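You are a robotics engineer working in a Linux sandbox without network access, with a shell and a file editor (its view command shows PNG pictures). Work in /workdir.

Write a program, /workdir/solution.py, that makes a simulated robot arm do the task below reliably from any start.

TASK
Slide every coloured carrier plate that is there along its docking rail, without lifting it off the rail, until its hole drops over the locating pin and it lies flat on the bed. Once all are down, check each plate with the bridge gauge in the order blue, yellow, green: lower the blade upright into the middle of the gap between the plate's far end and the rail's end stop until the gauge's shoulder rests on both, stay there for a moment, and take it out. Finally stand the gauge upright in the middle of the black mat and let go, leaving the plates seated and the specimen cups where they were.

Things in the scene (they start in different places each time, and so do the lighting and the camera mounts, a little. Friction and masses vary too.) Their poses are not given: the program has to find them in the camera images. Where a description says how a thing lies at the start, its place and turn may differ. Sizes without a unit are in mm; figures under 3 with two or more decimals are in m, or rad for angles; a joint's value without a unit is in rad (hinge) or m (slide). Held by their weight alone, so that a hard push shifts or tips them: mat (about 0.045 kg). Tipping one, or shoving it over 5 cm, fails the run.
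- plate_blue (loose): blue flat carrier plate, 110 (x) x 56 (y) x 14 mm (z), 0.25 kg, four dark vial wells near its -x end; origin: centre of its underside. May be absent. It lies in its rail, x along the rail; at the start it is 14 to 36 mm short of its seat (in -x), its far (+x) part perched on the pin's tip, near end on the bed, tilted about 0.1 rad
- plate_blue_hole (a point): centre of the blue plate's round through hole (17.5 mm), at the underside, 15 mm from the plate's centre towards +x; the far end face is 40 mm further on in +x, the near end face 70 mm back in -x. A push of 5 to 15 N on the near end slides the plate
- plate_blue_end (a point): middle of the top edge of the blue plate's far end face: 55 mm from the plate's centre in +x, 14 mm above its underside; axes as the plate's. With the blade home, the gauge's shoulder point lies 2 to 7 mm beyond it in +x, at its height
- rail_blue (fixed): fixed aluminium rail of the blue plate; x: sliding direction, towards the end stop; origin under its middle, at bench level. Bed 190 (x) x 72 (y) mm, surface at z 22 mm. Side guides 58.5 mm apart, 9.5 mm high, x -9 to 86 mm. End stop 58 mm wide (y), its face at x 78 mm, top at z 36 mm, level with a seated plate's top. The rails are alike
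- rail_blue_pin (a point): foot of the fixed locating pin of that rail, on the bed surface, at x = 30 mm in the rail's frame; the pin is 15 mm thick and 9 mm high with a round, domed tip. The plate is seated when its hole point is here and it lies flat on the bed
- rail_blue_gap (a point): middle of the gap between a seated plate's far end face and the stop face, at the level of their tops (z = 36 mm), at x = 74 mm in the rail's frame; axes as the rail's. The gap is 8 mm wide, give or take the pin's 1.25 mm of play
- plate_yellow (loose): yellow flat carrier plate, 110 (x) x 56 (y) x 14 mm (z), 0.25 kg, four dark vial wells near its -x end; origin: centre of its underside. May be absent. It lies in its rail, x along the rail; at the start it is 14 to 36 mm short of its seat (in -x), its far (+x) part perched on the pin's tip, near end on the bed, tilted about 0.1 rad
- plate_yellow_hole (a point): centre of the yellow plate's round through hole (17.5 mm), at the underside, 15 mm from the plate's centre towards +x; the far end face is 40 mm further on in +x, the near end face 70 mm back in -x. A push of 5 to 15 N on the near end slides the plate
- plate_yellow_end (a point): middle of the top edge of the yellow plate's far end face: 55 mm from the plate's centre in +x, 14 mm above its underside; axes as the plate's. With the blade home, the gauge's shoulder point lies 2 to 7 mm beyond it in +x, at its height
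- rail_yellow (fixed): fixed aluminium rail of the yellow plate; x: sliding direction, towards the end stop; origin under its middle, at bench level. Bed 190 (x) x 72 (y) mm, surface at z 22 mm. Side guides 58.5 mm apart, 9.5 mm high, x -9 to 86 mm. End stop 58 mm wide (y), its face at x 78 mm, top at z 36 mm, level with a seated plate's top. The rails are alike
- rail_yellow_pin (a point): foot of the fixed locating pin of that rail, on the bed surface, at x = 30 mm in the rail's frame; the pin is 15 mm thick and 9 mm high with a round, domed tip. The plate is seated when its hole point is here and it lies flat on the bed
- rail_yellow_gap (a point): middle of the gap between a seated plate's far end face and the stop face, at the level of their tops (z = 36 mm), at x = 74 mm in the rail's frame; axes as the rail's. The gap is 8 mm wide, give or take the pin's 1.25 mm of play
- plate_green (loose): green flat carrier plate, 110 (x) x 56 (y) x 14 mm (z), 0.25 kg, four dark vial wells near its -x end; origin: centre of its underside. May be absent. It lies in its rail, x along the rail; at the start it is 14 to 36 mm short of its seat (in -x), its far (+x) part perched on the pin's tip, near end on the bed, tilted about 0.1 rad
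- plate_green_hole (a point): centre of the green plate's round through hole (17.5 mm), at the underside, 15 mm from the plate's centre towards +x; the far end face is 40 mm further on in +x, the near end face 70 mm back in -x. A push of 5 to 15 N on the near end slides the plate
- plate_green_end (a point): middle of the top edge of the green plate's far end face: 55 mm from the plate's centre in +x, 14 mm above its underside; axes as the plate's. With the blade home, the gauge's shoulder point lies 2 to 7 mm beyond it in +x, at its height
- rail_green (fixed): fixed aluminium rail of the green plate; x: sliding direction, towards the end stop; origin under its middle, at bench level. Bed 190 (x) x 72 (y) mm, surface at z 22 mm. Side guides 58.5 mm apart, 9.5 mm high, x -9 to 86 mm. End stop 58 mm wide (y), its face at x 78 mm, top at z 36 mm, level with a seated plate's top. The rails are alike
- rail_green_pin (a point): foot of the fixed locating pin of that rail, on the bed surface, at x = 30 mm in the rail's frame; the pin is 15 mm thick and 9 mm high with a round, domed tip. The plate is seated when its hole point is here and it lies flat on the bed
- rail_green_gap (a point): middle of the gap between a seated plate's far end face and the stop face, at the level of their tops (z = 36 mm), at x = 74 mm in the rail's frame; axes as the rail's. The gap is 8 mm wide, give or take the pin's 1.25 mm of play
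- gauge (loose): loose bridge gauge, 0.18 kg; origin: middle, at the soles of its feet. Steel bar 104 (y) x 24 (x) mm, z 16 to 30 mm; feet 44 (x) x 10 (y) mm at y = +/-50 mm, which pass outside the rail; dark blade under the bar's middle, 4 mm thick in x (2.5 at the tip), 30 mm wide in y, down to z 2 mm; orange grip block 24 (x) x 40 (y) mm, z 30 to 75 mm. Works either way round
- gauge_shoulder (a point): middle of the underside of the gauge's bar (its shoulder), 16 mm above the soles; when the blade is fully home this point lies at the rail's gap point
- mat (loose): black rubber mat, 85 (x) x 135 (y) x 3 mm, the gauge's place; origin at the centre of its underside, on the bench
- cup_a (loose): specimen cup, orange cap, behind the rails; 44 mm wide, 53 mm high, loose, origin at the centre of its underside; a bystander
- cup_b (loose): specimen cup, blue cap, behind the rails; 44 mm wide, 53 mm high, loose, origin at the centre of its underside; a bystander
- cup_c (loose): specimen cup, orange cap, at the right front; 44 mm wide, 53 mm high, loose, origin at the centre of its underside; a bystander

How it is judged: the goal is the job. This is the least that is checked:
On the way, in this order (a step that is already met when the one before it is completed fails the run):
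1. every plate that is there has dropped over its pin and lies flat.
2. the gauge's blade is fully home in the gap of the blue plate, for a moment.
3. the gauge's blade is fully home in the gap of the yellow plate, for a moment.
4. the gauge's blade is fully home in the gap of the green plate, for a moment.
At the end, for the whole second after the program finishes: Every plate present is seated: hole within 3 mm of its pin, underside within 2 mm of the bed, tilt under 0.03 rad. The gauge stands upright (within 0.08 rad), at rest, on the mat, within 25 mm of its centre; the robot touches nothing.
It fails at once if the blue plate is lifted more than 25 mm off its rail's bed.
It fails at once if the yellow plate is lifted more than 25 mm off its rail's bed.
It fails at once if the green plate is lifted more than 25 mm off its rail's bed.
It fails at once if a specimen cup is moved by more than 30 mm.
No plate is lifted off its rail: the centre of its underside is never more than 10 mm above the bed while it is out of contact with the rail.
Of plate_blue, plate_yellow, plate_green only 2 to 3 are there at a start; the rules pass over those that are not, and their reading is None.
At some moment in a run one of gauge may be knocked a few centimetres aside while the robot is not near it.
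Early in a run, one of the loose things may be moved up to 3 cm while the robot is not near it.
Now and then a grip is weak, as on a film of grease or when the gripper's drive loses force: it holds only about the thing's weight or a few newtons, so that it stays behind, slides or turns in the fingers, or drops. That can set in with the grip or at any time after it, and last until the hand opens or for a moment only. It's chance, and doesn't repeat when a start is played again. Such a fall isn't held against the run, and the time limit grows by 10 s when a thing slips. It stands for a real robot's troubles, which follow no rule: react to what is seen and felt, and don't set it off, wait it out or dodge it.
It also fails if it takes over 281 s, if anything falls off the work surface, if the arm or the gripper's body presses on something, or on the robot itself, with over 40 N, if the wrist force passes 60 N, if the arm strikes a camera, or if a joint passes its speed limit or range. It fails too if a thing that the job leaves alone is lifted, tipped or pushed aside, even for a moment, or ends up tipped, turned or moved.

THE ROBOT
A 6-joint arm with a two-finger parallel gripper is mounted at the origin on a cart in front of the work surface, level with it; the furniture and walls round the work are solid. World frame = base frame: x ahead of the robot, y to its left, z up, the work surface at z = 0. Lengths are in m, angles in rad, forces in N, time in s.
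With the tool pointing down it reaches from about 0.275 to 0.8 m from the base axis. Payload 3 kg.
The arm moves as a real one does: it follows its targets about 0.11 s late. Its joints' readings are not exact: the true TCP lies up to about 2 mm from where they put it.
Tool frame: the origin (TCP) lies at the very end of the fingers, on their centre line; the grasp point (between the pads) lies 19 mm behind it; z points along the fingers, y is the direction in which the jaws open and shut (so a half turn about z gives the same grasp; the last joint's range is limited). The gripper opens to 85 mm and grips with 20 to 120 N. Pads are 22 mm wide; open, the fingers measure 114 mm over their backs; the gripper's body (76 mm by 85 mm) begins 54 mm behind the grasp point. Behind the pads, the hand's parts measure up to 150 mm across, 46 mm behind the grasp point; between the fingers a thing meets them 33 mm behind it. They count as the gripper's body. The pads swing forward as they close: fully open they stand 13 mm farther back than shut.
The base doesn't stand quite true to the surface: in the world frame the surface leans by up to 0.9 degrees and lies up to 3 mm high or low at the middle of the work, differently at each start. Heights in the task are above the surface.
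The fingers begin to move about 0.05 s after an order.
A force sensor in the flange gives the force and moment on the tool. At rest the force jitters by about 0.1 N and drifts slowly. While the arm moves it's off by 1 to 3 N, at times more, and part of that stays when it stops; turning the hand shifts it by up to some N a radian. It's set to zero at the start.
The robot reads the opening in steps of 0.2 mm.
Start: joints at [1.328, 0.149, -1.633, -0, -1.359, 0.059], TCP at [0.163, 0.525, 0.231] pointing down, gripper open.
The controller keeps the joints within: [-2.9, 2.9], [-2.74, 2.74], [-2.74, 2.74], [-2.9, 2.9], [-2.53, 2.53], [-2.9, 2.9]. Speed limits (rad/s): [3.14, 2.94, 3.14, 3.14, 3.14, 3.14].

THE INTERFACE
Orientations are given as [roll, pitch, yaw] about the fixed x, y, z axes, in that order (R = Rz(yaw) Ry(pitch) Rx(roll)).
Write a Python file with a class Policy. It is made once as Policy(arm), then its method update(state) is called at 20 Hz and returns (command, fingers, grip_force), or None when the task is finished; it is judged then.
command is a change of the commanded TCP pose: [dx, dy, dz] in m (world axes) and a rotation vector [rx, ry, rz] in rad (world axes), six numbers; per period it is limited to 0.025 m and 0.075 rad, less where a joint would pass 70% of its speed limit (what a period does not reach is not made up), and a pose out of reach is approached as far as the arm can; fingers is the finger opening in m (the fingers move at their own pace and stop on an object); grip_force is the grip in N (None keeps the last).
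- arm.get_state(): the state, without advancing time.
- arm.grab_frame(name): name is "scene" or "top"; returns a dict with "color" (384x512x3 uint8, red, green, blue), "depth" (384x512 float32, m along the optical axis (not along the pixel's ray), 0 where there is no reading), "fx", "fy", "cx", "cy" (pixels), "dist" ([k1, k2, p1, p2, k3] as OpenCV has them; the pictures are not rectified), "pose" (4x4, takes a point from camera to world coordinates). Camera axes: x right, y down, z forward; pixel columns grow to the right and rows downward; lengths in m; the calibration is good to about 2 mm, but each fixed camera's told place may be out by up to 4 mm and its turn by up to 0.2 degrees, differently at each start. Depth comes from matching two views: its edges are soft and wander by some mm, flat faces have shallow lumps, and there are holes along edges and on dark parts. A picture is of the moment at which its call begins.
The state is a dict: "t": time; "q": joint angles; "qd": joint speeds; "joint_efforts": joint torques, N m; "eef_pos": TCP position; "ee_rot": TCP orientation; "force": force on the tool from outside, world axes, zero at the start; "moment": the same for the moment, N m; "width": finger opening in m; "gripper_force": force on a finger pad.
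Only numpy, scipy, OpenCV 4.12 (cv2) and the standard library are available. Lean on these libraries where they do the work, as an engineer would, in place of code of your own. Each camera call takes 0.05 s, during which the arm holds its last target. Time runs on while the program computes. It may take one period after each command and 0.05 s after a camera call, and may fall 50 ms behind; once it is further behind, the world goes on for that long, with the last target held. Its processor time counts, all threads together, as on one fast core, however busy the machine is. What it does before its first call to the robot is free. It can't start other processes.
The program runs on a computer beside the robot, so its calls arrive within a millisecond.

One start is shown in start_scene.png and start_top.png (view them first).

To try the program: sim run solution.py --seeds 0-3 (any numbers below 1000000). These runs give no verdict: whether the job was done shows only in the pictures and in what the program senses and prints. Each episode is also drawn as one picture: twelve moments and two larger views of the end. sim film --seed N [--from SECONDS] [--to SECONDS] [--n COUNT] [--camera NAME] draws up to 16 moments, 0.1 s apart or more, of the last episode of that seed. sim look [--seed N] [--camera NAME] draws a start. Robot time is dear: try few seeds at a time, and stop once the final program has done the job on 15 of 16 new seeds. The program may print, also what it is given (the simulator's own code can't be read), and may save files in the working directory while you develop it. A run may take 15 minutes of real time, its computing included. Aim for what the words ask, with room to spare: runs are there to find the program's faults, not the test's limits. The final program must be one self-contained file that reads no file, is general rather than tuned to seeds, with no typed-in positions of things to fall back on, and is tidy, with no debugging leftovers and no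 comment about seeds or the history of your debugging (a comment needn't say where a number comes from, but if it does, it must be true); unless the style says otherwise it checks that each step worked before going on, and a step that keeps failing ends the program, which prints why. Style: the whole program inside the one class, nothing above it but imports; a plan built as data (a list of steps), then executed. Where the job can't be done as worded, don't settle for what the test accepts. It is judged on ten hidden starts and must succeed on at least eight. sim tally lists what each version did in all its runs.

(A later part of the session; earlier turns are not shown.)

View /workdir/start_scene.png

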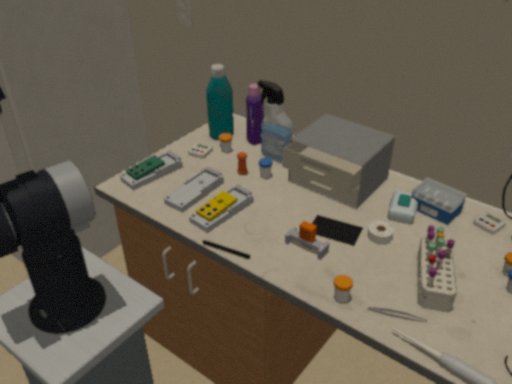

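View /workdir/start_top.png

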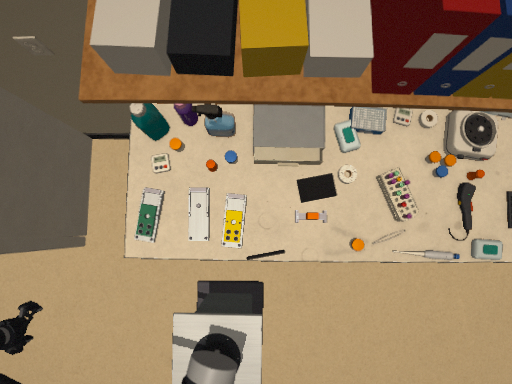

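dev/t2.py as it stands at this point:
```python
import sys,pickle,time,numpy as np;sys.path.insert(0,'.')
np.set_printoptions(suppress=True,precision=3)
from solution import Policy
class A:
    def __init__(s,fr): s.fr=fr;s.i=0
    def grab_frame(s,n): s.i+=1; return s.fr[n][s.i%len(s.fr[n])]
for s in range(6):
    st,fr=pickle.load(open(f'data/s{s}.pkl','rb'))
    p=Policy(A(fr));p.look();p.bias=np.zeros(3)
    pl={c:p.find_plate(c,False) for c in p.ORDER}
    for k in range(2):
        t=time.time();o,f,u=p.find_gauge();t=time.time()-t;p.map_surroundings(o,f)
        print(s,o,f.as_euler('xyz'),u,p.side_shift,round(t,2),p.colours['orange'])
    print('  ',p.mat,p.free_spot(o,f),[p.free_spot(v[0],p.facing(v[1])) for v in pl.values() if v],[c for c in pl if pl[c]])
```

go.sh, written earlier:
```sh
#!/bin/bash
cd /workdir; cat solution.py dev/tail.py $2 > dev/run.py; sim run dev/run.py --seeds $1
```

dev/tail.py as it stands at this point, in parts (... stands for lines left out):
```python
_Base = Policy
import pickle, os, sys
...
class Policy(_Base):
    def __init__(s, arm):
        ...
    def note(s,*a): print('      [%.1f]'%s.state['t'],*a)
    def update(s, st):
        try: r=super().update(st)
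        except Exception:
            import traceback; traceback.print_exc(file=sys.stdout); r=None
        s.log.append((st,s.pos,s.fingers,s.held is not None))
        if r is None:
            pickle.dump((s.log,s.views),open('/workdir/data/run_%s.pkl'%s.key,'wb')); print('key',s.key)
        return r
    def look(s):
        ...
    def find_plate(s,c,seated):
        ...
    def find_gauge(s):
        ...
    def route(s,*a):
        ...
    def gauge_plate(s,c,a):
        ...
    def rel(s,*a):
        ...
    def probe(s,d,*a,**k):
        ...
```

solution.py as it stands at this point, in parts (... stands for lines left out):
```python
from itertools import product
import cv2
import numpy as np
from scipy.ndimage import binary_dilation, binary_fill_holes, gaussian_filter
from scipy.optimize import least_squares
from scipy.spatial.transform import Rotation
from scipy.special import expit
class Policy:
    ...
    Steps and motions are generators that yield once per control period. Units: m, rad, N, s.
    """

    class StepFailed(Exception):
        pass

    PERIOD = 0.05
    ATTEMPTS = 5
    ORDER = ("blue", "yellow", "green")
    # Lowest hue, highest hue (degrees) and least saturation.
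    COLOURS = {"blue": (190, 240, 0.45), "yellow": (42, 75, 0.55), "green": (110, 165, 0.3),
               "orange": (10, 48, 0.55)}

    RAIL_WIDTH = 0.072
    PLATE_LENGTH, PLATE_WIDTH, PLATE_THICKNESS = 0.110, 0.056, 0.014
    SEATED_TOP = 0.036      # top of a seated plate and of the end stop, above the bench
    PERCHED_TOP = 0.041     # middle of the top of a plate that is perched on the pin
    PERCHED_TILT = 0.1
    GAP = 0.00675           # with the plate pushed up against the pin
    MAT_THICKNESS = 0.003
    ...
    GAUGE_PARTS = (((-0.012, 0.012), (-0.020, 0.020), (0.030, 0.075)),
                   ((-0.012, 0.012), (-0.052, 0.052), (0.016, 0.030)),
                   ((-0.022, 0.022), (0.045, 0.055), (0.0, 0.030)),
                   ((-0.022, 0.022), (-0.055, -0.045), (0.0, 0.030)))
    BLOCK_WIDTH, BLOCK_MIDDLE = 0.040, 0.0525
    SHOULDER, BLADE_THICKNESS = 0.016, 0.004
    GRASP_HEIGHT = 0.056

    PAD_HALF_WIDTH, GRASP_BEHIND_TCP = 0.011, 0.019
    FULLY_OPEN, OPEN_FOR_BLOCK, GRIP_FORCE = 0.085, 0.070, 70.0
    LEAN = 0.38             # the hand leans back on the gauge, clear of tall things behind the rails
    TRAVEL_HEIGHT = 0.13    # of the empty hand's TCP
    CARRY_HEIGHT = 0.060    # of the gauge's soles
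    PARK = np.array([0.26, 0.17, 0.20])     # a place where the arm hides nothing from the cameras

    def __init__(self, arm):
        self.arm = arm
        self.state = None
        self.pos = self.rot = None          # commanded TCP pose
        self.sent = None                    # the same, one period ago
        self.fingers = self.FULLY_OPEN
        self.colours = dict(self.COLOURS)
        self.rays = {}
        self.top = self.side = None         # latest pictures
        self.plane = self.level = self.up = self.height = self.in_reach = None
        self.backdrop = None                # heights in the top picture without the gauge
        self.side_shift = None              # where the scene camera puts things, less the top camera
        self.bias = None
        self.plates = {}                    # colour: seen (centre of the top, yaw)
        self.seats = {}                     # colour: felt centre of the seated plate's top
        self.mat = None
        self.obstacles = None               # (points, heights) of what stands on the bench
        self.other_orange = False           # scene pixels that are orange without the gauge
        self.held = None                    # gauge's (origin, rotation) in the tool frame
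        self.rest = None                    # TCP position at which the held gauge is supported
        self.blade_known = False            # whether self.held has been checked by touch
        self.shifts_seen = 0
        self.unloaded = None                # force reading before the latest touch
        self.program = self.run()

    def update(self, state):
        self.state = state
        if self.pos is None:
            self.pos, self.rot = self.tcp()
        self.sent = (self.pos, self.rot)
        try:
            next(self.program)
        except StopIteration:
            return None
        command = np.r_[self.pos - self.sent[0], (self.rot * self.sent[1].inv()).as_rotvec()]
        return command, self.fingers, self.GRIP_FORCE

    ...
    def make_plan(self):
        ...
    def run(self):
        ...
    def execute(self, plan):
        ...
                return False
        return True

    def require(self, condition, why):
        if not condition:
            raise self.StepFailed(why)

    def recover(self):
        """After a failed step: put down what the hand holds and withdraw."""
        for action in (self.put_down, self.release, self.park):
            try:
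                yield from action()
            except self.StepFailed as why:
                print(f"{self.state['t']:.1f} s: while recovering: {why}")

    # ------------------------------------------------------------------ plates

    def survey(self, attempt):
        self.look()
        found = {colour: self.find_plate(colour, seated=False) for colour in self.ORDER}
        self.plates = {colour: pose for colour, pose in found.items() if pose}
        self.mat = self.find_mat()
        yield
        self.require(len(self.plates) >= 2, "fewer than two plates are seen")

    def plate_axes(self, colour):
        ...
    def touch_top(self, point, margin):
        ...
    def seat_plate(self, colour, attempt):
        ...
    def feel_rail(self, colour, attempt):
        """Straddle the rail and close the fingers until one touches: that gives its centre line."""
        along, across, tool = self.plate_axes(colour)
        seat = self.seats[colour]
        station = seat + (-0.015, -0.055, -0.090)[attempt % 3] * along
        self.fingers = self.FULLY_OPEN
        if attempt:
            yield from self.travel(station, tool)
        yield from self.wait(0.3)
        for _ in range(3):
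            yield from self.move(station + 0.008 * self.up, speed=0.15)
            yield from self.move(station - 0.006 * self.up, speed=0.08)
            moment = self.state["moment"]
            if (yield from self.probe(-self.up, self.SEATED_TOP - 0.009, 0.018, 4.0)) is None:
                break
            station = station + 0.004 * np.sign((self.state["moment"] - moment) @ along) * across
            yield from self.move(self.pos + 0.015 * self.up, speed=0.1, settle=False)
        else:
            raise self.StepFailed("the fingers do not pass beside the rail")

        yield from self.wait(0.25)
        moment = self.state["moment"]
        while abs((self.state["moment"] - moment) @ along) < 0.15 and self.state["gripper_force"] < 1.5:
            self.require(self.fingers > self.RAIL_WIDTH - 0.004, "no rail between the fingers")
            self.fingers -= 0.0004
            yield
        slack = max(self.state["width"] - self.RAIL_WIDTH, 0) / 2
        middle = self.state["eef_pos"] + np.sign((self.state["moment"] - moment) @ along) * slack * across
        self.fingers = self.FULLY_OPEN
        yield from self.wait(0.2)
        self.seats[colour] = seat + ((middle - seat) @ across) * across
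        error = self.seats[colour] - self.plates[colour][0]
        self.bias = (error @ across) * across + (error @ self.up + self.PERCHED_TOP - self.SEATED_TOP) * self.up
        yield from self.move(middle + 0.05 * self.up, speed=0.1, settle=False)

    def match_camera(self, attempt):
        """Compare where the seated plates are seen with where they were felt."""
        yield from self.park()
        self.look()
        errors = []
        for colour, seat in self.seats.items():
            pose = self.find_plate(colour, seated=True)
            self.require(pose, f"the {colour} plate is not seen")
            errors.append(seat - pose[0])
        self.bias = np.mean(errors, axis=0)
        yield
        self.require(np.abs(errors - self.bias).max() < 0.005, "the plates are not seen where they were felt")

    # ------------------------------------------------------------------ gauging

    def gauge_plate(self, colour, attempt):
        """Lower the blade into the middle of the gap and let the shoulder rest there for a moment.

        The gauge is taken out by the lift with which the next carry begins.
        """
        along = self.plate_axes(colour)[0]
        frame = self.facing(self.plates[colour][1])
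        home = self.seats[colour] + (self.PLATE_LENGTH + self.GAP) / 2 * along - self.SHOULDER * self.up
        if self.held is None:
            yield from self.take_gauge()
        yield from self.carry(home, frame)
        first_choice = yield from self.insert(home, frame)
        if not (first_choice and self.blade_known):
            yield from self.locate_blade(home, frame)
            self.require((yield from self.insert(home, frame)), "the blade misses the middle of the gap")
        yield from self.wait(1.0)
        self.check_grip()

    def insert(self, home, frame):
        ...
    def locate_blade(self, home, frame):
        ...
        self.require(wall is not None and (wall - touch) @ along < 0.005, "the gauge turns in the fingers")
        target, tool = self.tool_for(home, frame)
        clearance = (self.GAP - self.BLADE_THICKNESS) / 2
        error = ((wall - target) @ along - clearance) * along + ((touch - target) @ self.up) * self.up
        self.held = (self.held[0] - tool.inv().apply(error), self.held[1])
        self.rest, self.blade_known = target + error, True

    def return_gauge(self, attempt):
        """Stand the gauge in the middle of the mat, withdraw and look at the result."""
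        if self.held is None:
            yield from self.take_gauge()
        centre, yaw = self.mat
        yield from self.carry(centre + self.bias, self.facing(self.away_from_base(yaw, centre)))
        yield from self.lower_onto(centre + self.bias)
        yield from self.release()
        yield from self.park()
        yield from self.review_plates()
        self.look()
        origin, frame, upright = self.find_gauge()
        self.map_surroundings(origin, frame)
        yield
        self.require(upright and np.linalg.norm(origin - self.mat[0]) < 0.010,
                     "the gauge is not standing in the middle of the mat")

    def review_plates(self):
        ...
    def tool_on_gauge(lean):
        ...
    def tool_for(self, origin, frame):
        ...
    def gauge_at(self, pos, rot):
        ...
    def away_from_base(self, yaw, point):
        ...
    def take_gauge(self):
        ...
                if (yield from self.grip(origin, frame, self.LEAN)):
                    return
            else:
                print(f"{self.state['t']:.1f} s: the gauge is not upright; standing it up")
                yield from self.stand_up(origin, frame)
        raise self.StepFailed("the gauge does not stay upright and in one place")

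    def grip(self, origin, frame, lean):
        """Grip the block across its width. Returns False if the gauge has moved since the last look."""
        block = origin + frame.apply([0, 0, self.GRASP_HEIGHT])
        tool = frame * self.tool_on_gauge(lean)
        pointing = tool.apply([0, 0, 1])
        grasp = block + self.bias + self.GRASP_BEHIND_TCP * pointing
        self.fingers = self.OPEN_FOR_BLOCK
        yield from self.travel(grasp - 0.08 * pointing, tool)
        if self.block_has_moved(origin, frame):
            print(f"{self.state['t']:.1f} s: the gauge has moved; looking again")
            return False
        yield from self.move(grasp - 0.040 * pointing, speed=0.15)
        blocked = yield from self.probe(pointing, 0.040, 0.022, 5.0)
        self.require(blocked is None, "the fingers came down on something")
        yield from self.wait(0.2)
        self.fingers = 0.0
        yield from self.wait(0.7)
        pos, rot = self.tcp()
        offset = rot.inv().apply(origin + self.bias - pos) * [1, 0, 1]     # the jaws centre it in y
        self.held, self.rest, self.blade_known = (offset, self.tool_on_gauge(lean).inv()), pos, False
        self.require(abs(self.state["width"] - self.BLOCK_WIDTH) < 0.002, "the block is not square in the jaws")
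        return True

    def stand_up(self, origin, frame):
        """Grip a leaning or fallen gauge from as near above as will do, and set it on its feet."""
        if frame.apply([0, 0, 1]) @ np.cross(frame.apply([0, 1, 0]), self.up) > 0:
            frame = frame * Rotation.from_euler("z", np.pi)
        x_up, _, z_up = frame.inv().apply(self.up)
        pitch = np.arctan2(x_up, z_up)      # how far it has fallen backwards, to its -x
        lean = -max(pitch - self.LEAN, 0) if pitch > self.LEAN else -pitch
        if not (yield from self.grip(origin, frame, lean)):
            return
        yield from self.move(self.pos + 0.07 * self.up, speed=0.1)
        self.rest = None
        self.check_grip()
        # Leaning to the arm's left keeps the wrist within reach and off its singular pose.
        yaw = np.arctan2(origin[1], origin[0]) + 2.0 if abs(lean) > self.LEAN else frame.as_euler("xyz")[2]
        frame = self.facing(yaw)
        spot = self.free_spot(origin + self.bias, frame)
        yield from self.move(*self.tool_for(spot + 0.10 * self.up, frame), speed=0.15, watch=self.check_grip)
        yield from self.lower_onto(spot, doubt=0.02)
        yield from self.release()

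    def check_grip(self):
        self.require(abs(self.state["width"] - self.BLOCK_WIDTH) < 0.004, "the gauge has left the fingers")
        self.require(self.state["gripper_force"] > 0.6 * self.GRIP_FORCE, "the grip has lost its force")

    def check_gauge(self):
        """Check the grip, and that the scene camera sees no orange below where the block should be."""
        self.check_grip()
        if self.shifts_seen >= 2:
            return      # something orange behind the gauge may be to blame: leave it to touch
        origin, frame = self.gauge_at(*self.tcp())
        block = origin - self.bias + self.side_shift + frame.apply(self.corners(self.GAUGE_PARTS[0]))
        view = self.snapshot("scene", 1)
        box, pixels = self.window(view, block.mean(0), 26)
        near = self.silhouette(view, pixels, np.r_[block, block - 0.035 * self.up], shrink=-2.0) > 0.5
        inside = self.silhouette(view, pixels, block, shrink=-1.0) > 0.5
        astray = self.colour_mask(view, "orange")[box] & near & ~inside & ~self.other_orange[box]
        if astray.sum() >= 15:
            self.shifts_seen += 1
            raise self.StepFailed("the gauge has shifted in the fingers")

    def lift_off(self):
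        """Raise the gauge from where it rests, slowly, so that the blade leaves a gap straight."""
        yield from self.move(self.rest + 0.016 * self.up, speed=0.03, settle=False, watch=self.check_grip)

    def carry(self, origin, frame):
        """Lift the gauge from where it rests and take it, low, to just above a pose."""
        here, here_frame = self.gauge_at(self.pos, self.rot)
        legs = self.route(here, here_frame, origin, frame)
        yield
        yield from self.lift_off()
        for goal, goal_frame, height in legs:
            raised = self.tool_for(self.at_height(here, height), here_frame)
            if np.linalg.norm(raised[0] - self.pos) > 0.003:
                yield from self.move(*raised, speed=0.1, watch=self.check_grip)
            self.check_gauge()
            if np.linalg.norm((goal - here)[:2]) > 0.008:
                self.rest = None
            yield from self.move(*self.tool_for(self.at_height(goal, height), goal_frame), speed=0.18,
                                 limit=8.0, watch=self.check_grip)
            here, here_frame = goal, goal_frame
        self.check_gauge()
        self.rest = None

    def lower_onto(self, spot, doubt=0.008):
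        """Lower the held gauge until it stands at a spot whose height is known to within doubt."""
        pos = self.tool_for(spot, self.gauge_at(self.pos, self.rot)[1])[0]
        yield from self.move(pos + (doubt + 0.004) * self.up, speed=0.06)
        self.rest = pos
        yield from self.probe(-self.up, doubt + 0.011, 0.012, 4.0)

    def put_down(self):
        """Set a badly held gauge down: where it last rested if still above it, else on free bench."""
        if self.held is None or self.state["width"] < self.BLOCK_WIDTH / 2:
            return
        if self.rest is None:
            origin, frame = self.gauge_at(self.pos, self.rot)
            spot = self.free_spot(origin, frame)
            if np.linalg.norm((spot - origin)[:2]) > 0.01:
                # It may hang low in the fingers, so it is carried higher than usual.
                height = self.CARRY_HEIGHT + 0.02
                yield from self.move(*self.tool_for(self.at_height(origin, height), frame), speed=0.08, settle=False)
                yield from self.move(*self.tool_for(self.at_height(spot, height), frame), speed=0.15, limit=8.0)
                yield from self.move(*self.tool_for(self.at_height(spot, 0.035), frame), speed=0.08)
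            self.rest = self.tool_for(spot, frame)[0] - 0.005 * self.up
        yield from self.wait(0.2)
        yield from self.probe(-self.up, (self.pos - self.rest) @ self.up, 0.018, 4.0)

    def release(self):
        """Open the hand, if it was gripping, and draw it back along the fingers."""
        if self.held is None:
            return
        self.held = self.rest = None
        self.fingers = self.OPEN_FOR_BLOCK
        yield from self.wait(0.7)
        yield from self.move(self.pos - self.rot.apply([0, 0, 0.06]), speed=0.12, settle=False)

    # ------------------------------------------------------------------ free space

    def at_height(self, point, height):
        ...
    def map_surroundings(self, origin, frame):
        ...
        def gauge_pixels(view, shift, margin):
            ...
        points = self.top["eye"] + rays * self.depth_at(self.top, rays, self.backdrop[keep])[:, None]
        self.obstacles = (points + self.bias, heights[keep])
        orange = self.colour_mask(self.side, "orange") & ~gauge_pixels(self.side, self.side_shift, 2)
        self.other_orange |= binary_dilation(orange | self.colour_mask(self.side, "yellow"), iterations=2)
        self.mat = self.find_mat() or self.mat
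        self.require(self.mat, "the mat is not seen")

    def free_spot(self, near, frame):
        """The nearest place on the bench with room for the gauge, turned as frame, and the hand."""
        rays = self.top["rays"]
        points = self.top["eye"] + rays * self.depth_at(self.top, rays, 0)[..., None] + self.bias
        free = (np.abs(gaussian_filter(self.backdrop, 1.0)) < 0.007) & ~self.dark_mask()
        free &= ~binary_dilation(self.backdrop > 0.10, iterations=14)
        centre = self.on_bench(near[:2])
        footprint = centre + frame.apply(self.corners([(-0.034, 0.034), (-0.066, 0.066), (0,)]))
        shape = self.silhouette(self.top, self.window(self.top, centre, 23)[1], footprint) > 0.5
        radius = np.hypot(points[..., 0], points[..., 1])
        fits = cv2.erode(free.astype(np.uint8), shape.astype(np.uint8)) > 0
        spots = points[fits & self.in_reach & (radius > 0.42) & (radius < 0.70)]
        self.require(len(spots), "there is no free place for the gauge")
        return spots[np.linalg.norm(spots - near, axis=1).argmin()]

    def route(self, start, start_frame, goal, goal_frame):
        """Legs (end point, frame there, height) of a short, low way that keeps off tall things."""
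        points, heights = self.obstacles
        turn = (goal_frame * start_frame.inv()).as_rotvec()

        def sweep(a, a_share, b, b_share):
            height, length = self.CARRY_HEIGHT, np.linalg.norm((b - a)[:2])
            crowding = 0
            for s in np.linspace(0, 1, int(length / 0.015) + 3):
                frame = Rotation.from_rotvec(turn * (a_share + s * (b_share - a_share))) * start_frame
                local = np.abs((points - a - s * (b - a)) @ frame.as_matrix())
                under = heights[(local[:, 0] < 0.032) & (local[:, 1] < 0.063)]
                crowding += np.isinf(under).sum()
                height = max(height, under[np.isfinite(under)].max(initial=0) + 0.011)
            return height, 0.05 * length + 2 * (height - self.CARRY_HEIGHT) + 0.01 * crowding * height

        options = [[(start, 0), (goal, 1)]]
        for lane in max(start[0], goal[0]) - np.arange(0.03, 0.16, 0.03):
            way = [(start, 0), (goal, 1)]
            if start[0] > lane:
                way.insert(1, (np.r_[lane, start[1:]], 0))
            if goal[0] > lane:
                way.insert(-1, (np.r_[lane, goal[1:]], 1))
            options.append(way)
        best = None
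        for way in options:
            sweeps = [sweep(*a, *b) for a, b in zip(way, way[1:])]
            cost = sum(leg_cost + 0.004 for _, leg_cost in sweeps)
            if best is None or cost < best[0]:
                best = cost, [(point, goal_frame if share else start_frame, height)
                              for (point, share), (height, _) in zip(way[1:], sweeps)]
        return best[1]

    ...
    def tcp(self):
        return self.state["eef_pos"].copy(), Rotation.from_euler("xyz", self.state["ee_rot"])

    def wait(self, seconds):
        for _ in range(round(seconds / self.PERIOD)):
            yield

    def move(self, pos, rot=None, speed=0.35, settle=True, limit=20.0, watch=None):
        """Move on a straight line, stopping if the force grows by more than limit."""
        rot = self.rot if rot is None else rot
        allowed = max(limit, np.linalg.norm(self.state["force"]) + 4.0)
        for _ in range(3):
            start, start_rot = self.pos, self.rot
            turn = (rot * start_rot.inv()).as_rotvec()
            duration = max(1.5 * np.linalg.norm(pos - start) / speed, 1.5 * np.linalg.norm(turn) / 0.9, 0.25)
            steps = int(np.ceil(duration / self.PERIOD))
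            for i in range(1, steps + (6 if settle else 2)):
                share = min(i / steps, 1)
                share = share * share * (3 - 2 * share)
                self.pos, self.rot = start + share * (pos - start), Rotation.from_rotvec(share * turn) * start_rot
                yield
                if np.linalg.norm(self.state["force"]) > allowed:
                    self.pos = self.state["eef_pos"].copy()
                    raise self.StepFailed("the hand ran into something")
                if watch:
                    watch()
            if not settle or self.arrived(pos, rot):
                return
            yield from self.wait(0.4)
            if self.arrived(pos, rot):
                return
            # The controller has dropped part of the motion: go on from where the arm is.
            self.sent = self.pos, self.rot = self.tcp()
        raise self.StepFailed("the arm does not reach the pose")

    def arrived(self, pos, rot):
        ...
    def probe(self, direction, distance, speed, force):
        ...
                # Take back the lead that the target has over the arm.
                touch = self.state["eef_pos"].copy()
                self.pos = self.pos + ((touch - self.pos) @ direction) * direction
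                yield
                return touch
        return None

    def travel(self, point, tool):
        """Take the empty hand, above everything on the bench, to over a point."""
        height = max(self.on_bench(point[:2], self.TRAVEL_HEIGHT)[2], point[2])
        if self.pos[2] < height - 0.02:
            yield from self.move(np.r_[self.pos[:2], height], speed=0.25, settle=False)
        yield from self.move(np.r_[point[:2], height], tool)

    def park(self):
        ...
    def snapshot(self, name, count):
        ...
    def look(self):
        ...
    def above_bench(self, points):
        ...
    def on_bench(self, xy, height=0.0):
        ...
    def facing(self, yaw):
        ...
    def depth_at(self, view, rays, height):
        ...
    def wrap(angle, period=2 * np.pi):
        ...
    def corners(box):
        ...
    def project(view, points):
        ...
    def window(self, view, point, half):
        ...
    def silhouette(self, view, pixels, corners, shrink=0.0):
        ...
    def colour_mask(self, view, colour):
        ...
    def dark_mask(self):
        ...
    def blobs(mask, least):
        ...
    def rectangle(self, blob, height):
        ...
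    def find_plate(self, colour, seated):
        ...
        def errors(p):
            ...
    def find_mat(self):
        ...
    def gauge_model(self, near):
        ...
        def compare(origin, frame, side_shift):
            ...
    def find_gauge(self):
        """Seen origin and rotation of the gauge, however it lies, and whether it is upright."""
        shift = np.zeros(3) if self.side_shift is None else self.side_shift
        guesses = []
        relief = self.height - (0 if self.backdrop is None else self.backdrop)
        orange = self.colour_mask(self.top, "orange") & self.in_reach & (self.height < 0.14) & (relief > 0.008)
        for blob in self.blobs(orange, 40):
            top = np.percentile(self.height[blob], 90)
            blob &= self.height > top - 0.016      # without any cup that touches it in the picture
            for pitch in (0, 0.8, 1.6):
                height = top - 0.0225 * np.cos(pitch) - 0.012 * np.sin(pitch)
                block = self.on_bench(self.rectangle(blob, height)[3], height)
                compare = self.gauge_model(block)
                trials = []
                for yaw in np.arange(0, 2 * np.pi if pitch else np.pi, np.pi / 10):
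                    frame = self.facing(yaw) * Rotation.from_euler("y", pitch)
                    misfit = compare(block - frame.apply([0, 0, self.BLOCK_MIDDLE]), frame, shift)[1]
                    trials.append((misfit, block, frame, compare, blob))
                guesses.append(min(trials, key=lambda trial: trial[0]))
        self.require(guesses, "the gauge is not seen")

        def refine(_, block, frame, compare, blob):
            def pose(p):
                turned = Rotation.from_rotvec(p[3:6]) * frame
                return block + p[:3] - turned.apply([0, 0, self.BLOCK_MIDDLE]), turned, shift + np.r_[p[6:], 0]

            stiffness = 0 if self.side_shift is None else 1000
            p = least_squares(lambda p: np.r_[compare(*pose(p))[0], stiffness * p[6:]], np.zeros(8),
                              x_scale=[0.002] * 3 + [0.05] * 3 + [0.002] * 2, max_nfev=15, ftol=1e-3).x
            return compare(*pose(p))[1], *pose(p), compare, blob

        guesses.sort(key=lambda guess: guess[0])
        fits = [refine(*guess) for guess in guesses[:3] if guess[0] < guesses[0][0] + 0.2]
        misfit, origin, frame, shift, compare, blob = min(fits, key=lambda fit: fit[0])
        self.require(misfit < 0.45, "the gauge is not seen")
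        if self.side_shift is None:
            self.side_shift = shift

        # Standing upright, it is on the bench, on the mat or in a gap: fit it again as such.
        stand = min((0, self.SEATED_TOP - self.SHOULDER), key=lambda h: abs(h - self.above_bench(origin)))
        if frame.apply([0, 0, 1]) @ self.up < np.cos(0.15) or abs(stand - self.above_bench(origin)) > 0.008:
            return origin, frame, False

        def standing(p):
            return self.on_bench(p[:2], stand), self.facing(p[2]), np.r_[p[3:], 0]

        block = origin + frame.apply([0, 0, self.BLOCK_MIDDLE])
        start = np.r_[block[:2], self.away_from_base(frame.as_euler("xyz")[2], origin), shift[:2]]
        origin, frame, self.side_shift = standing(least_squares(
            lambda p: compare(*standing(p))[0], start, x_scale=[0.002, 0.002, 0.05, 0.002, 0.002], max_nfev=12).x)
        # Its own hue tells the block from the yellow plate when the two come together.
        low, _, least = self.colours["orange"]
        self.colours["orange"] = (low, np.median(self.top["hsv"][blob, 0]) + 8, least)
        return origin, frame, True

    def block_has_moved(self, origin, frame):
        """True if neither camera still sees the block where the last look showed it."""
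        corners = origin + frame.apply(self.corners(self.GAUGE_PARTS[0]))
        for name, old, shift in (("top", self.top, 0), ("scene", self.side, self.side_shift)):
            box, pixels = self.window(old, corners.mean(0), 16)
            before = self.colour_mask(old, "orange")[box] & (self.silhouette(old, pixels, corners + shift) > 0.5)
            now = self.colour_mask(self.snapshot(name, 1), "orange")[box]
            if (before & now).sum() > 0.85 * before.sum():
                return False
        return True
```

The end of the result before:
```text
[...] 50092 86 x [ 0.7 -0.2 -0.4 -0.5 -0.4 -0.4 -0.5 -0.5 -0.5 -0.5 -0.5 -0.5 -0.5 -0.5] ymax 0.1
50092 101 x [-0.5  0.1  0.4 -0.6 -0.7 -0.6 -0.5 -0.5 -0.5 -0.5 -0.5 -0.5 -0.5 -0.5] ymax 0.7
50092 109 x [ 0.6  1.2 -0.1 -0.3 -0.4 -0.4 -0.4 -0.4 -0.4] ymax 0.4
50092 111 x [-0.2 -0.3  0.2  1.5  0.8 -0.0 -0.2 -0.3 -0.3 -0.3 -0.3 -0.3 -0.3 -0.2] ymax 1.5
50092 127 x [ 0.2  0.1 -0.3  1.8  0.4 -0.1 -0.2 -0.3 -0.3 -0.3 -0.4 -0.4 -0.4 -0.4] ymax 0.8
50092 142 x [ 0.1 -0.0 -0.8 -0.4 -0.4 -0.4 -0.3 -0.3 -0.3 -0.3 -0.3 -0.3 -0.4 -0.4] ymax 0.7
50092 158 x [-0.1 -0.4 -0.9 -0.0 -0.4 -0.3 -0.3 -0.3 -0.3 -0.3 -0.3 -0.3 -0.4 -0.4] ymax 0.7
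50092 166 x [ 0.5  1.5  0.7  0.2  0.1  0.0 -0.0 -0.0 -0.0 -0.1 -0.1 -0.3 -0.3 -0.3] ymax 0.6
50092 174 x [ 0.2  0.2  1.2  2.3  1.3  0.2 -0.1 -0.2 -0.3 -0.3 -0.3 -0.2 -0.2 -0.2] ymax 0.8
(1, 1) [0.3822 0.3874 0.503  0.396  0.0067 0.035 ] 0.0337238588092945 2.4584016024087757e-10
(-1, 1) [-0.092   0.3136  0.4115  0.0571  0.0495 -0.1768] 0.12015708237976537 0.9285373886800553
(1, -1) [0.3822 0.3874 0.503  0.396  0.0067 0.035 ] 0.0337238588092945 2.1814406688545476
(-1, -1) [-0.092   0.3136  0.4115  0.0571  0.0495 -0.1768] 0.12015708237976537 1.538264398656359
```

```bash
cd /workdir; python3 - <<'E'
s=open('solution.py').read()
def rep(a,b):
    global s
    assert s.count(a)==1,(s.count(a),a)
    s=s.replace(a,b)
def block(a,b,new):
    global s
    i=s.index(a);j=s.index(b,i);s=s[:i]+new+s[j:]
rep('ATTEMPTS = 5','ATTEMPTS = 6')
rep('''    FULLY_OPEN, OPEN_FOR_BLOCK, GRIP_FORCE = 0.085, 0.070, 70.0
''','''    FULLY_OPEN, OPEN_FOR_BLOCK = 0.085, 0.070
    LIGHT_GRIP, FIRM_GRIP = 20.0, 70.0
''')
rep('''    CARRY_HEIGHT = 0.060    # of the gauge's soles
''','''    CARRY_HEIGHT = 0.055    # of the gauge's soles
    LOW_HEIGHT = 0.044      # the same over a gap, and near tall things, which may overhang
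''')
rep('''        self.fingers = self.FULLY_OPEN
        self.colours''','''        self.fingers, self.grip_force = self.FULLY_OPEN, self.FIRM_GRIP
        self.colours''')
rep('return command, self.fingers, self.GRIP_FORCE','return command, self.fingers, self.grip_force')
rep('''        self.bias = None
''','''        self.bias = None
        self.biases = None                  # (place, bias there) for each seated plate
''')
rep('''        self.bias = np.mean(errors, axis=0)
''','''        self.bias, self.biases = np.mean(errors, axis=0), list(zip(self.seats.values(), errors))
''')
rep('''    # ------------------------------------------------------------------ gauging
''','''    def bias_at(self, point):
        """The bias near a point: the nearest plates count most."""
        weights = [1 / (0.01 + np.sum((place - point) ** 2)) for place, _ in self.biases]
        return np.average([bias for _, bias in self.biases], axis=0, weights=weights)

    # ------------------------------------------------------------------ gauging
''')
block('        first_choice = yield','    def return_gauge','''        direct = yield from self.insert(home, frame)
        if not (direct and self.blade_known):
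            yield from self.locate_blade(home, frame)
            self.require((yield from self.insert(home, frame)), "the blade misses the middle of the gap")
        yield from self.wait(1.0)
        self.check_grip()

    def insert(self, home, frame):
        """Lower the gauge until its shoulder bears; True if the first place tried was the gap."""
        along, target = frame.apply([1, 0, 0]), self.tool_for(home, frame)[0]
        drop = self.LOW_HEIGHT - (self.SEATED_TOP - self.SHOULDER)
        for shift in (0, -0.002, 0.002, -0.004, 0.004, -0.006, 0.006):
            if self.rest is not None:
                yield from self.lift_off()
            # Arriving backwards turns the elbow the way it will go on turning on the way down.
            # Otherwise it sticks at first, and the blade drifts forwards.
            above = target + shift * along + drop * self.up
            yield from self.move(above + 0.003 * along, speed=0.1, limit=12.0 if self.rest is None else 25.0)
            yield from self.move(above)
            self.check_gauge()
            self.rest = None
            touch = yield from self.probe(-self.up, drop + 0.006, 0.011, 2.8)
            self.require(touch is not None, "the gauge meets nothing at the gap")
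            short = (touch - target) @ self.up
            if short < 0.009:
                break
            self.require(short < 0.019, "the gauge touches down too early")
            yield from self.move(self.pos + 0.008 * self.up, speed=0.08)
        else:
            raise self.StepFailed("the blade does not find the gap")

        self.rest = touch
        self.check_grip()
        self.require(short < (0.003 if self.blade_known else 0.006), "the gauge stops short of home")
        yield from self.wait(0.15)
        bears = yield from self.probe(-self.up, 0.0025, 0.004, 7.0, self.unloaded)
        self.require(bears is not None and (touch - bears) @ self.up < 0.001, "the gauge gives way in the fingers")
        self.rest = bears
        return shift == 0

    def locate_blade(self, home, frame):
        """From home, feel for the end stop with the blade: that tells just how the gauge is held."""
        along, touch = frame.apply([1, 0, 0]), self.rest
        yield from self.move(touch + 0.005 * self.up + 0.001 * along, speed=0.03)
        for _ in range(20):
            if (self.state["eef_pos"] - touch) @ self.up < 0.003:
                yield
        wall = yield from self.probe(along, 0.007, 0.005, 4.0, self.unloaded)
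        self.require(wall is not None and (wall - touch) @ along < 0.0055, "the gauge turns in the fingers")
        target, tool = self.tool_for(home, frame)
        clearance = (self.GAP - self.BLADE_THICKNESS) / 2
        error = ((wall - target) @ along - clearance) * along + ((touch - target) @ self.up) * self.up
        self.held = (self.held[0] - tool.inv().apply(error), self.held[1])
        self.rest, self.blade_known = target + error, True

''')
block('    def grip(self','    def check_gauge','''    def grip(self, origin, frame, lean):
        """Grip the block across its width. Returns False if the gauge has moved since the last look."""
        tool = frame * self.tool_on_gauge(lean)
        if tool.apply([0, 1, 0]) @ np.cross(origin, self.up) < 0:
            tool = tool * Rotation.from_euler("z", np.pi)       # the same grasp, within the last joint's range
        pointing = tool.apply([0, 0, 1])
        actual = origin + self.bias_at(origin)
        grasp = actual + frame.apply([0, 0, self.GRASP_HEIGHT]) + self.GRASP_BEHIND_TCP * pointing
        # Keep the fingertips above the block's lowest corner, and so above what it rests on.
        lowest = ((actual + frame.apply(self.corners(self.GAUGE_PARTS[0]))) @ self.up).min()
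        tips = grasp @ self.up - self.PAD_HALF_WIDTH * abs(tool.apply([1, 0, 0]) @ self.up)
        grasp = grasp + max(lowest + 0.004 - tips, 0) * self.up

        self.fingers = self.OPEN_FOR_BLOCK
        yield from self.travel(grasp - 0.08 * pointing, tool)
        if self.block_has_moved(origin, frame):
            print(f"{self.state['t']:.1f} s: the gauge has moved; looking again")
            return False
        yield from self.move(grasp - 0.040 * pointing, speed=0.15)
        blocked = yield from self.probe(pointing, 0.040, 0.022, 5.0)
        self.require(blocked is None, "the fingers came down on something")
        yield from self.wait(0.2)
        self.fingers, self.grip_force = 0.0, self.LIGHT_GRIP
        yield from self.wait(0.6)
        pos, rot = self.tcp()
        offset = rot.inv().apply(actual - pos) * [1, 0, 1]      # the jaws centre it in y
        self.held, self.rest, self.blade_known = (offset, tool.inv() * frame), pos, False
        self.require(abs(self.state["width"] - self.BLOCK_WIDTH) < 0.006, "the block is not between the jaws")
        self.grip_force = self.FIRM_GRIP
        yield from self.wait(0.5)
        self.check_grip()
        return True

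    def stand_up(self, origin, frame):
        """Grip a leaning or fallen gauge from as near above as will do, and set it on its feet."""
        if frame.apply([0, 0, 1]) @ np.cross(frame.apply([0, 1, 0]), self.up) > 0:
            frame = frame * Rotation.from_euler("z", np.pi)
        x_up, _, z_up = frame.inv().apply(self.up)
        fallen = np.arctan2(x_up, z_up)     # how far it has tipped towards its -x
        self.require(fallen < 2.0, "the gauge lies upside down")
        lean = self.LEAN - fallen
        if not (yield from self.grip(origin, frame, lean)):
            return
        here = self.gauge_at(self.pos, self.rot)[0]
        yield from self.move(self.pos + self.rot.apply([0, 0, -0.08]), speed=0.1, watch=self.check_held)
        self.rest = None
        # With the gauge upright the hand may lean far over: across the arm it stays within reach.
        heading = np.cross(frame.apply([0, 1, 0]), self.up)
        yaw = np.arctan2(heading[1], heading[0])
        if lean < -self.LEAN:
            azimuth = np.arctan2(origin[1], origin[0])
            yaw = azimuth + np.copysign(np.pi / 2, self.wrap(yaw - azimuth))
        frame = self.facing(yaw)
        spot = self.free_spot(here, frame, overhang=0.2 * np.sin(max(-lean, 0)))
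        yield from self.move(*self.tool_for(spot + 0.11 * self.up, frame), speed=0.15, watch=self.check_held)
        yield from self.lower_onto(spot, doubt=0.015)
        yield from self.release()

    def check_held(self):
        self.require(abs(self.state["width"] - self.BLOCK_WIDTH) < 0.003, "the gauge has left the fingers")

    def check_grip(self):
        self.check_held()
        self.require(self.state["gripper_force"] > 0.8 * self.FIRM_GRIP, "the grip has lost force")

''')
block('    def lift_off','    def lower_onto','''    def lift_off(self):
        """Raise the gauge slowly from where it rests; in a gap, tending away from the plate."""
        ahead = self.gauge_at(self.pos, self.rot)[1].apply([0.001, 0, 0])
        yield from self.move(self.rest + 0.016 * self.up + ahead, speed=0.03, settle=False, watch=self.check_grip)

    def carry(self, origin, frame):
        """Lift the gauge from where it rests and take it, low, to just above a pose."""
        legs = self.route(*self.gauge_at(self.pos, self.rot), origin, frame, self.CARRY_HEIGHT)
        yield
        yield from self.lift_off()
        yield from self.follow(legs, self.check_grip, self.check_gauge)
        self.rest = None

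    def follow(self, legs, watch, check):
        """Take the gauge along a route, calling watch all the time and check at the corners."""
        for goal, frame, height in legs:
            here, here_frame = self.gauge_at(self.pos, self.rot)
            if abs(self.at_height(here, height)[2] - here[2]) > 0.002:
                yield from self.move(*self.tool_for(self.at_height(here, height), here_frame), speed=0.1, watch=watch)
            check()
            if np.linalg.norm((goal - here)[:2]) > 0.008:
                self.rest = None
            yield from self.move(*self.tool_for(self.at_height(goal, height), frame), speed=0.18, limit=8.0,
                                 watch=watch)
        check()

''')
block('    def put_down','    def release','''    def put_down(self):
        """Set a badly held gauge down: where it last rested if still above it, else on free bench."""
        if self.held is None or self.state["width"] < self.BLOCK_WIDTH / 2:
            return
        yield from self.wait(0.2)
        if self.rest is not None:
            rest = self.rest
            touch = yield from self.probe(-self.up, (self.pos - rest) @ self.up, 0.012, 3.0)
            on_rail = self.above_bench(self.gauge_at(rest, self.rot)[0] - self.bias) > 0.012
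            if touch is None or not on_rail or (touch - rest) @ self.up < 0.008:
                return
            # The blade may be on top of the plate, where the gauge would fall over.
            self.rest = None
            yield from self.move(touch + 0.018 * self.up, speed=0.05)
        origin, frame = self.gauge_at(self.pos, self.rot)
        spot = self.free_spot(origin, frame)
        # It may hang low in the fingers, so it is carried higher than usual.
        legs = self.route(origin, frame, spot, frame, self.CARRY_HEIGHT + 0.02)
        yield
        yield from self.follow(legs, self.check_held, self.check_held)
        yield from self.lower_onto(spot, doubt=0.03)

''')
block('    def recover','    # ------------------------------------------------------------------ plates','''    def recover(self):
        """After a failed step: put down what the hand holds, let go and withdraw."""
        for action in (self.put_down, self.release, self.park):
            for _ in range(3):
                try:
                    yield from action()
                    break
                except self.StepFailed as why:
                    print(f"{self.state['t']:.1f} s: while recovering: {why}")
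                # Back off a little, upwards and towards the robot.
                self.pos, self.rest = self.pos + [-0.008, 0, 0.008], None
                yield from self.wait(0.5)

''')
block('    def free_spot','    def route','''    def free_spot(self, near, frame, overhang=0.0):
        """The nearest place with room for the gauge, turned as frame, and for a hand leaning to its +x."""
        centre = self.on_bench(near[:2])
        pixels = self.window(self.top, centre, 60)[1]

        def fits(free, box):
            shape = self.silhouette(self.top, pixels, centre + frame.apply(self.corners(box))) > 0.5
            return cv2.erode(free.astype(np.uint8), shape.astype(np.uint8)) > 0

        heights = gaussian_filter(self.backdrop, 1.0)
        bare = (np.abs(heights) < 0.007) & ~self.dark_mask() & ~binary_dilation(heights > 0.10, iterations=14)
        good = fits(bare, [(-0.034, 0.034), (-0.066, 0.066), (0,)]) & self.in_reach
        if overhang:
            good &= fits(heights < 0.042, [(0, overhang), (-0.075, 0.075), (0,)])
        rays = self.top["rays"][good]
        spots = self.top["eye"] + rays * self.depth_at(self.top, rays, 0)[:, None] + self.bias
        spots = spots[np.abs(np.hypot(spots[:, 0], spots[:, 1]) - 0.55) < 0.13]
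        self.require(len(spots), "there is no free place for the gauge")
        return spots[np.linalg.norm(spots - near, axis=1).argmin()]

''')
rep('def route(self, start, start_frame, goal, goal_frame):','def route(self, start, start_frame, goal, goal_frame, usual_height):')
block('        def sweep','        options = [[','''        def sweep(a, a_share, b, b_share):
            length, tallest, crowding = np.linalg.norm((b - a)[:2]), 0, 0
            for s in np.linspace(0, 1, int(length / 0.015) + 3):
                frame = Rotation.from_rotvec(turn * (a_share + s * (b_share - a_share))) * start_frame
                local = np.abs((points - a - s * (b - a)) @ frame.as_matrix())
                under = heights[(local[:, 0] < 0.032) & (local[:, 1] < 0.063)]
                crowding += np.isinf(under).sum()
                tallest = max(tallest, under[np.isfinite(under)].max(initial=0))
            height = self.LOW_HEIGHT if crowding else usual_height
            if tallest > self.LOW_HEIGHT:
                height = max(height, tallest + 0.012)
            return height, 0.05 * length + 2 * max(height - usual_height, 0) + 0.01 * crowding * height

''')
block('    def move(self','    def travel','''    def move(self, pos, rot=None, speed=0.35, settle=True, limit=25.0, watch=None):
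        """Move on a straight line, stopping if the force changes by more than limit."""
        rot = self.rot if rot is None else rot
        force = self.state["force"]
        for _ in range(3):
            start, start_rot = self.pos, self.rot
            length, turn = np.linalg.norm(pos - start), (rot * start_rot.inv()).as_rotvec()
            steps = int(np.ceil(max(1.5 * length / speed, 1.5 * np.linalg.norm(turn) / 0.9, 0.25) / self.PERIOD))
            for i in range(1, steps + (6 if settle else 2)):
                share = min(i / steps, 1)
                share = share * share * (3 - 2 * share)
                self.pos, self.rot = start + share * (pos - start), Rotation.from_rotvec(share * turn) * start_rot
                yield
                now = self.state["force"]
                if np.linalg.norm(now - force) > limit and np.linalg.norm(now) > np.linalg.norm(force):
                    self.pos = self.state["eef_pos"].copy()
                    raise self.StepFailed("the hand ran into something")
                if watch:
                    watch()
            if not settle or length < 0.05:
                return
            for _ in range(20):
                actual, actual_rot = self.tcp()
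                if np.linalg.norm(actual - pos) < 0.005 and (actual_rot * rot.inv()).magnitude() < 0.02:
                    return
                yield
            # The controller has dropped part of the motion: go on from where the arm is.
            self.sent = self.pos, self.rot = self.tcp()
        raise self.StepFailed("the arm does not reach the pose")

    def probe(self, direction, distance, speed, force, unloaded=None):
        """Creep in a direction until a force resists; returns the TCP position there, or None.

        The force counts from the given unloaded reading, or else from the first readings on the way.
        """
        start, readings = self.pos, [self.state["force"]]
        for i in range(1, int(distance / (speed * self.PERIOD)) + 5):
            self.pos = start + min(i * speed * self.PERIOD, distance) * direction
            self.unloaded = np.median(readings[:10], axis=0) if unloaded is None else unloaded
            yield
            readings.append(self.state["force"])
            if (self.unloaded - self.state["force"]) @ direction > force:
                # Take back the lead that the target has over the arm.
                touch = self.state["eef_pos"].copy()
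                self.pos = self.pos + ((touch - self.pos) @ direction) * direction
                yield
                return touch
        return None

''')
rep('''        # Its own hue tells the block from the yellow plate when the two come together.
        low, _, least = self.colours["orange"]
        self.colours["orange"] = (low, np.median(self.top["hsv"][blob, 0]) + 8, least)
        return origin, frame, True
''','''        # Its own hue tells the block from the yellow plate when the two come together.
        low, _, least = self.colours["orange"]
        self.colours["orange"] = (low, np.median(self.top["hsv"][blob, 0]) + 8, least)
        return self.on_bench(self.block_top(origin, frame), stand), frame, True

    def block_top(self, origin, frame):
        """Where an upright gauge stands, from the centroid of its block's brightly lit top."""
        face = origin + frame.apply(self.corners(self.GAUGE_PARTS[0])[1::2])
        box, pixels = self.window(self.top, face.mean(0), 12)
        near = self.silhouette(self.top, pixels, face, shrink=-1.5) > 0.5
        chroma = np.ptp(self.top["color"][box], axis=-1)[near]
        weights = np.clip(chroma / np.percentile(chroma, 85), 0.3, 0.9) - 0.3
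        ray = np.average(self.top["rays"][box][near], axis=0, weights=weights)
        top = self.top["eye"] + ray * self.depth_at(self.top, ray, self.above_bench(face.mean(0)))
        return (top - (face.mean(0) - origin))[:2]
''')
open('solution.py','w').write(s)
t=open('dev/tail.py').read()
t=t.replace("        if r is None:\n            pickle","        if r is None or len(s.log)%400==0 and False:\n            pickle")
open('dev/tail.py','w').write(t)
E
OMP_NUM_THREADS=1 python3 dev/t2.py | grep -v array; dev/go.sh 2-4
```

```text
0 [ 0.543 -0.329  0.001] [ 0.006  0.007 -0.546] True [-0.     0.001  0.   ] 1.43 (10, np.float32(36.259735), 0.55)
0 [ 0.543 -0.329  0.001] [ 0.006  0.007 -0.546] True [-0.     0.002  0.   ] 0.51 (10, np.float32(36.259735), 0.55)
1 [ 0.481 -0.247 -0.004] [-0.009  0.005 -1.135] True [0.01  0.001 0.   ] 1.51 (10, np.float32(36.739216), 0.55)
1 [ 0.481 -0.247 -0.004] [-0.009  0.005 -1.133] True [0.01  0.002 0.   ] 0.6 (10, np.float32(36.739216), 0.55)
2 [ 0.417 -0.385  0.002] [ 0.011  0.    -0.526] True [-0.008 -0.001  0.   ] 1.4 (10, np.float32(36.307034), 0.55)
2 [ 0.417 -0.385  0.002] [ 0.011  0.    -0.528] True [-0.008 -0.001  0.   ] 0.54 (10, np.float32(36.307034), 0.55)
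3 [ 0.426 -0.326 -0.003] [ 0.015  0.003 -1.638] True [-0.001  0.004  0.   ] 1.41 (10, np.float32(38.015976), 0.55)
3 [ 0.426 -0.326 -0.003] [ 0.015  0.003 -1.638] True [-0.001  0.004  0.   ] 0.52 (10, np.float32(38.015976), 0.55)
4 [ 0.42  -0.311  0.002] [-0.011  0.002 -1.142] True [0.005 0.003 0.   ] 1.47 (10, np.float32(47.85816), 0.55)
4 [ 0.42  -0.311  0.002] [-0.011  0.002 -1.141] True [0.006 0.004 0.   ] 0.5 (10, np.float32(47.85816), 0.55)
5 [ 0.411 -0.439 -0.007] [ 0.011  0.005 -0.331] True [0.01  0.001 0.   ] 1.29 (10, np.float32(47.499374), 0.55)
5 [ 0.411 -0.439 -0.007] [ 0.011  0.005 -0.331] True [0.01  0.001 0.   ] 0.55 (10, np.float32(47.499374), 0.55)
seed 2: ran (123.88 s, 1.53 s of it while the program computed)
  peaks (forces smoothed over 0.04 s; joint_speed as a share of its limit): {'wrist_N': 25.42, 'joint_speed': 0.35}
  printed:
    0.6 s: find the plates: done
    17.7 s: seat the green plate: done
    23.4 s: feel the green rail's sides: done
    36.5 s: seat the blue plate: done
    42.6 s: feel the blue rail's sides: done
    56.1 s: seat the yellow plate: done
    62.1 s: feel the yellow rail's sides: done
          [65.1] green dyaw 0.036 felt-seen [-2.13 -0.61 -5.45]
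          [65.1] blue dyaw 0.004 felt-seen [-1.61 -2.66 -5.73]
          [65.1] yellow dyaw 0.029 felt-seen [-1.3  -2.86 -6.08]
    65.6 s: match the camera to the seated plates: done
          [65.6] gauge [ 455.86 -410.66    1.57] [ 0.01  0.   -0.55] True mat [ 572.19 -391.56    5.38]
          [73.9] route [([0.57, -0.06], 0.055)]
          [82.6] probe z hit rel [ 0.6   0.23 -0.22] F [-2.4 -1.4  9. ] 71
          [82.9] probe z hit rel [ 0.69  0.21 -0.2 ] F [-2.2 -1.7  6. ] 71
          [85.0] probe x hit rel [1.43 0.56 2.52] F [-3.7 -1.8 -2.8] 70
          [89.1] probe z hit rel [ 0.79  0.17 -0.01] F [-3.5 -0.2  9.5] 72
          [89.3] probe z hit rel [ 0.86  0.16 -0.  ] F [-3.3 -0.2  7.4] 71
          [90.3] end rel [ 0.86  0.16 -0.  ] F [-3.4 -0.6  7.6] 71
    90.3 s: gauge the blue plate: done
          [90.3] route [([0.65, -0.24], 0.044)]
          [97.2] probe z hit rel [0.63 0.07 0.03] F [-3.  -0.7  7.3] 71
          [97.4] probe z hit rel [0.67 0.05 0.04] F [-2.8 -0.5  6.2] 71
          [98.4] end rel [0.67 0.06 0.04] F [-2.9 -0.7  6. ] 71
    98.4 s: gauge the yellow plate: done
          [98.4] route [([0.54, 0.11], 0.044)]
          [106.8] probe z hit rel [ 0.68  0.08 -0.17] F [-3.7 -1.   9.3] 72
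          [107.0] probe z hit rel [ 0.76  0.11 -0.16] F [-3.1 -0.7  6.1] 71
          [108.0] end rel [ 0.77  0.1  -0.16] F [-3.3 -0.7  6.1] 71
    108.0 s: gauge the green plate: done
          [108.0] route [([0.57, -0.39], 0.055)]
          [122.0] gauge [ 573.87 -389.23    2.41] [ 0.01 -0.01  0.19] True mat [ 572.19 -391.56    5.38]
    122.6 s: stand the gauge on the mat: done
    122.6 s: job done
    key 46793
seed 3: ran (97.2 s, 1.45 s of it while the program computed)
  peaks (forces smoothed over 0.04 s; joint_speed as a share of its limit): {'wrist_N': 18.72, 'joint_speed': 0.39}
  printed:
    0.5 s: find the plates: done
    18.4 s: seat the yellow plate: done
    24.0 s: feel the yellow rail's sides: done
    37.2 s: seat the blue plate: done
    43.2 s: feel the blue rail's sides: done
          [46.1] yellow dyaw 0.016 felt-seen [ 1.14  2.35 -1.58]
          [46.1] blue dyaw 0.001 felt-seen [ 1.86  1.43 -2.32]
    46.6 s: match the camera to the seated plates: done
          [46.6] gauge [ 382.75 -329.79   -3.74] [ 0.02  0.   -1.58] True mat [ 575.01 -407.55    2.04]
          [54.9] route [([0.61, -0.25], 0.055)]
          [62.6] probe z hit rel [ 0.41 -0.22  2.38] F [-6.6  1.8 14.5] 71
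          [62.9] probe z hit rel [ 0.41 -0.22  2.38] F [-6.6  1.4 14.2] 71
          [65.0] probe x hit rel [0.6  0.31 4.46] F [-4.8 -1.7 -2.1] 70
          [69.1] probe z hit rel [ 0.69 -0.11  0.05] F [-0.9 -1.7  6.7] 70
          [69.3] probe z hit rel [ 0.73 -0.13  0.06] F [-1.  -2.1  5.8] 70
          [70.3] end rel [ 0.73 -0.13  0.06] F [-0.8 -1.9  5.6] 70
    70.3 s: gauge the blue plate: done
          [70.3] route [([0.62, 0.11], 0.055), ([0.65, 0.11], 0.055)]
          [79.3] probe z hit rel [ 0.85 -0.26  0.1 ] F [-0.8 -0.4  6.6] 71
          [79.5] probe z hit rel [ 0.88 -0.26  0.11] F [-1.1 -0.9  5.9] 71
          [80.5] end rel [ 0.88 -0.26  0.11] F [-0.9 -1.   5.9] 70
    80.5 s: gauge the yellow plate: done
          [80.5] route [([0.62, 0.11], 0.055), ([0.58, -0.41], 0.055)]
          [95.3] gauge [ 576.84 -405.27   -0.93] [-0.   -0.02  0.16] True mat [ 574.89 -407.51    2.04]
    95.9 s: stand the gauge on the mat: done
    95.9 s: job done
    key 46642
seed 4: ran (121.77 s, 1.67 s of it while the program computed)
  peaks (forces smoothed over 0.04 s; joint_speed as a share of its limit): {'wrist_N': 23.87, 'joint_speed': 0.29}
  printed:
    0.5 s: find the plates: done
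    17.2 s: seat the blue plate: done
    22.7 s: feel the blue rail's sides: done
    35.6 s: seat the yellow plate: done
    41.5 s: feel the yellow rail's sides: done
    54.7 s: seat the green plate: done
    60.7 s: feel the green rail's sides: done
          [63.4] blue dyaw 0.005 felt-seen [ 4.66 -1.31  2.51]
          [63.4] yellow dyaw 0.005 felt-seen [ 4.83 -2.31  2.47]
          [63.4] green dyaw 0.024 felt-seen [ 6.39 -3.36  2.49]
    63.9 s: match the camera to the seated plates: done
          [63.9] gauge [ 411.62 -295.01    2.3 ] [-0.01  0.   -1.16] True mat [ 577.5  -392.83    3.85]
          [71.6] route [([0.57, 0.17], 0.055)]
          [81.4] probe z hit rel [0.32 0.63 0.56] F [-9.9  2.6 16.6] 73
          [81.6] probe z hit rel [0.32 0.62 0.56] F [-10.    3.2  16.5] 73
          [83.6] probe x hit rel [ 0.44 -0.2   2.49] F [-3.5  3.5 -2.7] 71
          [87.7] probe z hit rel [0.6  0.69 0.  ] F [-0.6  3.4  6.7] 72
          [88.0] probe z hit rel [0.64 0.7  0.01] F [-0.3  3.4  5.3] 72
          [89.0] end rel [0.64 0.69 0.01] F [-0.3  3.1  5.1] 72
    89.0 s: gauge the blue plate: done
          [89.0] route [([0.59, 0.06], 0.055)]
          [95.2] probe z hit rel [0.89 0.06 0.1 ] F [-0.9  2.2  6.7] 72
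          [95.5] probe z hit rel [0.93 0.07 0.1 ] F [-0.7  2.3  5.1] 72
          [96.5] end rel [0.93 0.07 0.1 ] F [-0.9  2.2  5.4] 72
    96.5 s: gauge the yellow plate: done
          [96.5] route [([0.6, -0.12], 0.055), ([0.66, -0.12], 0.044)]
          [104.7] probe z hit rel [0.81 0.73 0.08] F [-0.6  3.6  5.2] 72
          [105.5] probe z hit rel [0.84 0.11 0.03] F [-0.7  6.7 16.1] 73
          [106.5] end rel [0.84 0.11 0.03] F [-0.7  6.9 16.4] 73
    106.5 s: gauge the green plate: done
          [106.5] route [([0.6, -0.12], 0.044), ([0.58, -0.4], 0.055)]
          [119.8] gauge [ 578.7  -391.95    0.84] [-0.    0.01 -0.05] True mat [ 577.5  -392.83    3.85]
    120.5 s: stand the gauge on the mat: done
    120.5 s: job done
    key 50092
seed 2 drawn, picture: /workdir/pics/film_15_2.png
seed 3 drawn, picture: /workdir/pics/film_15_3.png
seed 4 drawn, picture: /workdir/pics/film_15_4.png
3 run
```

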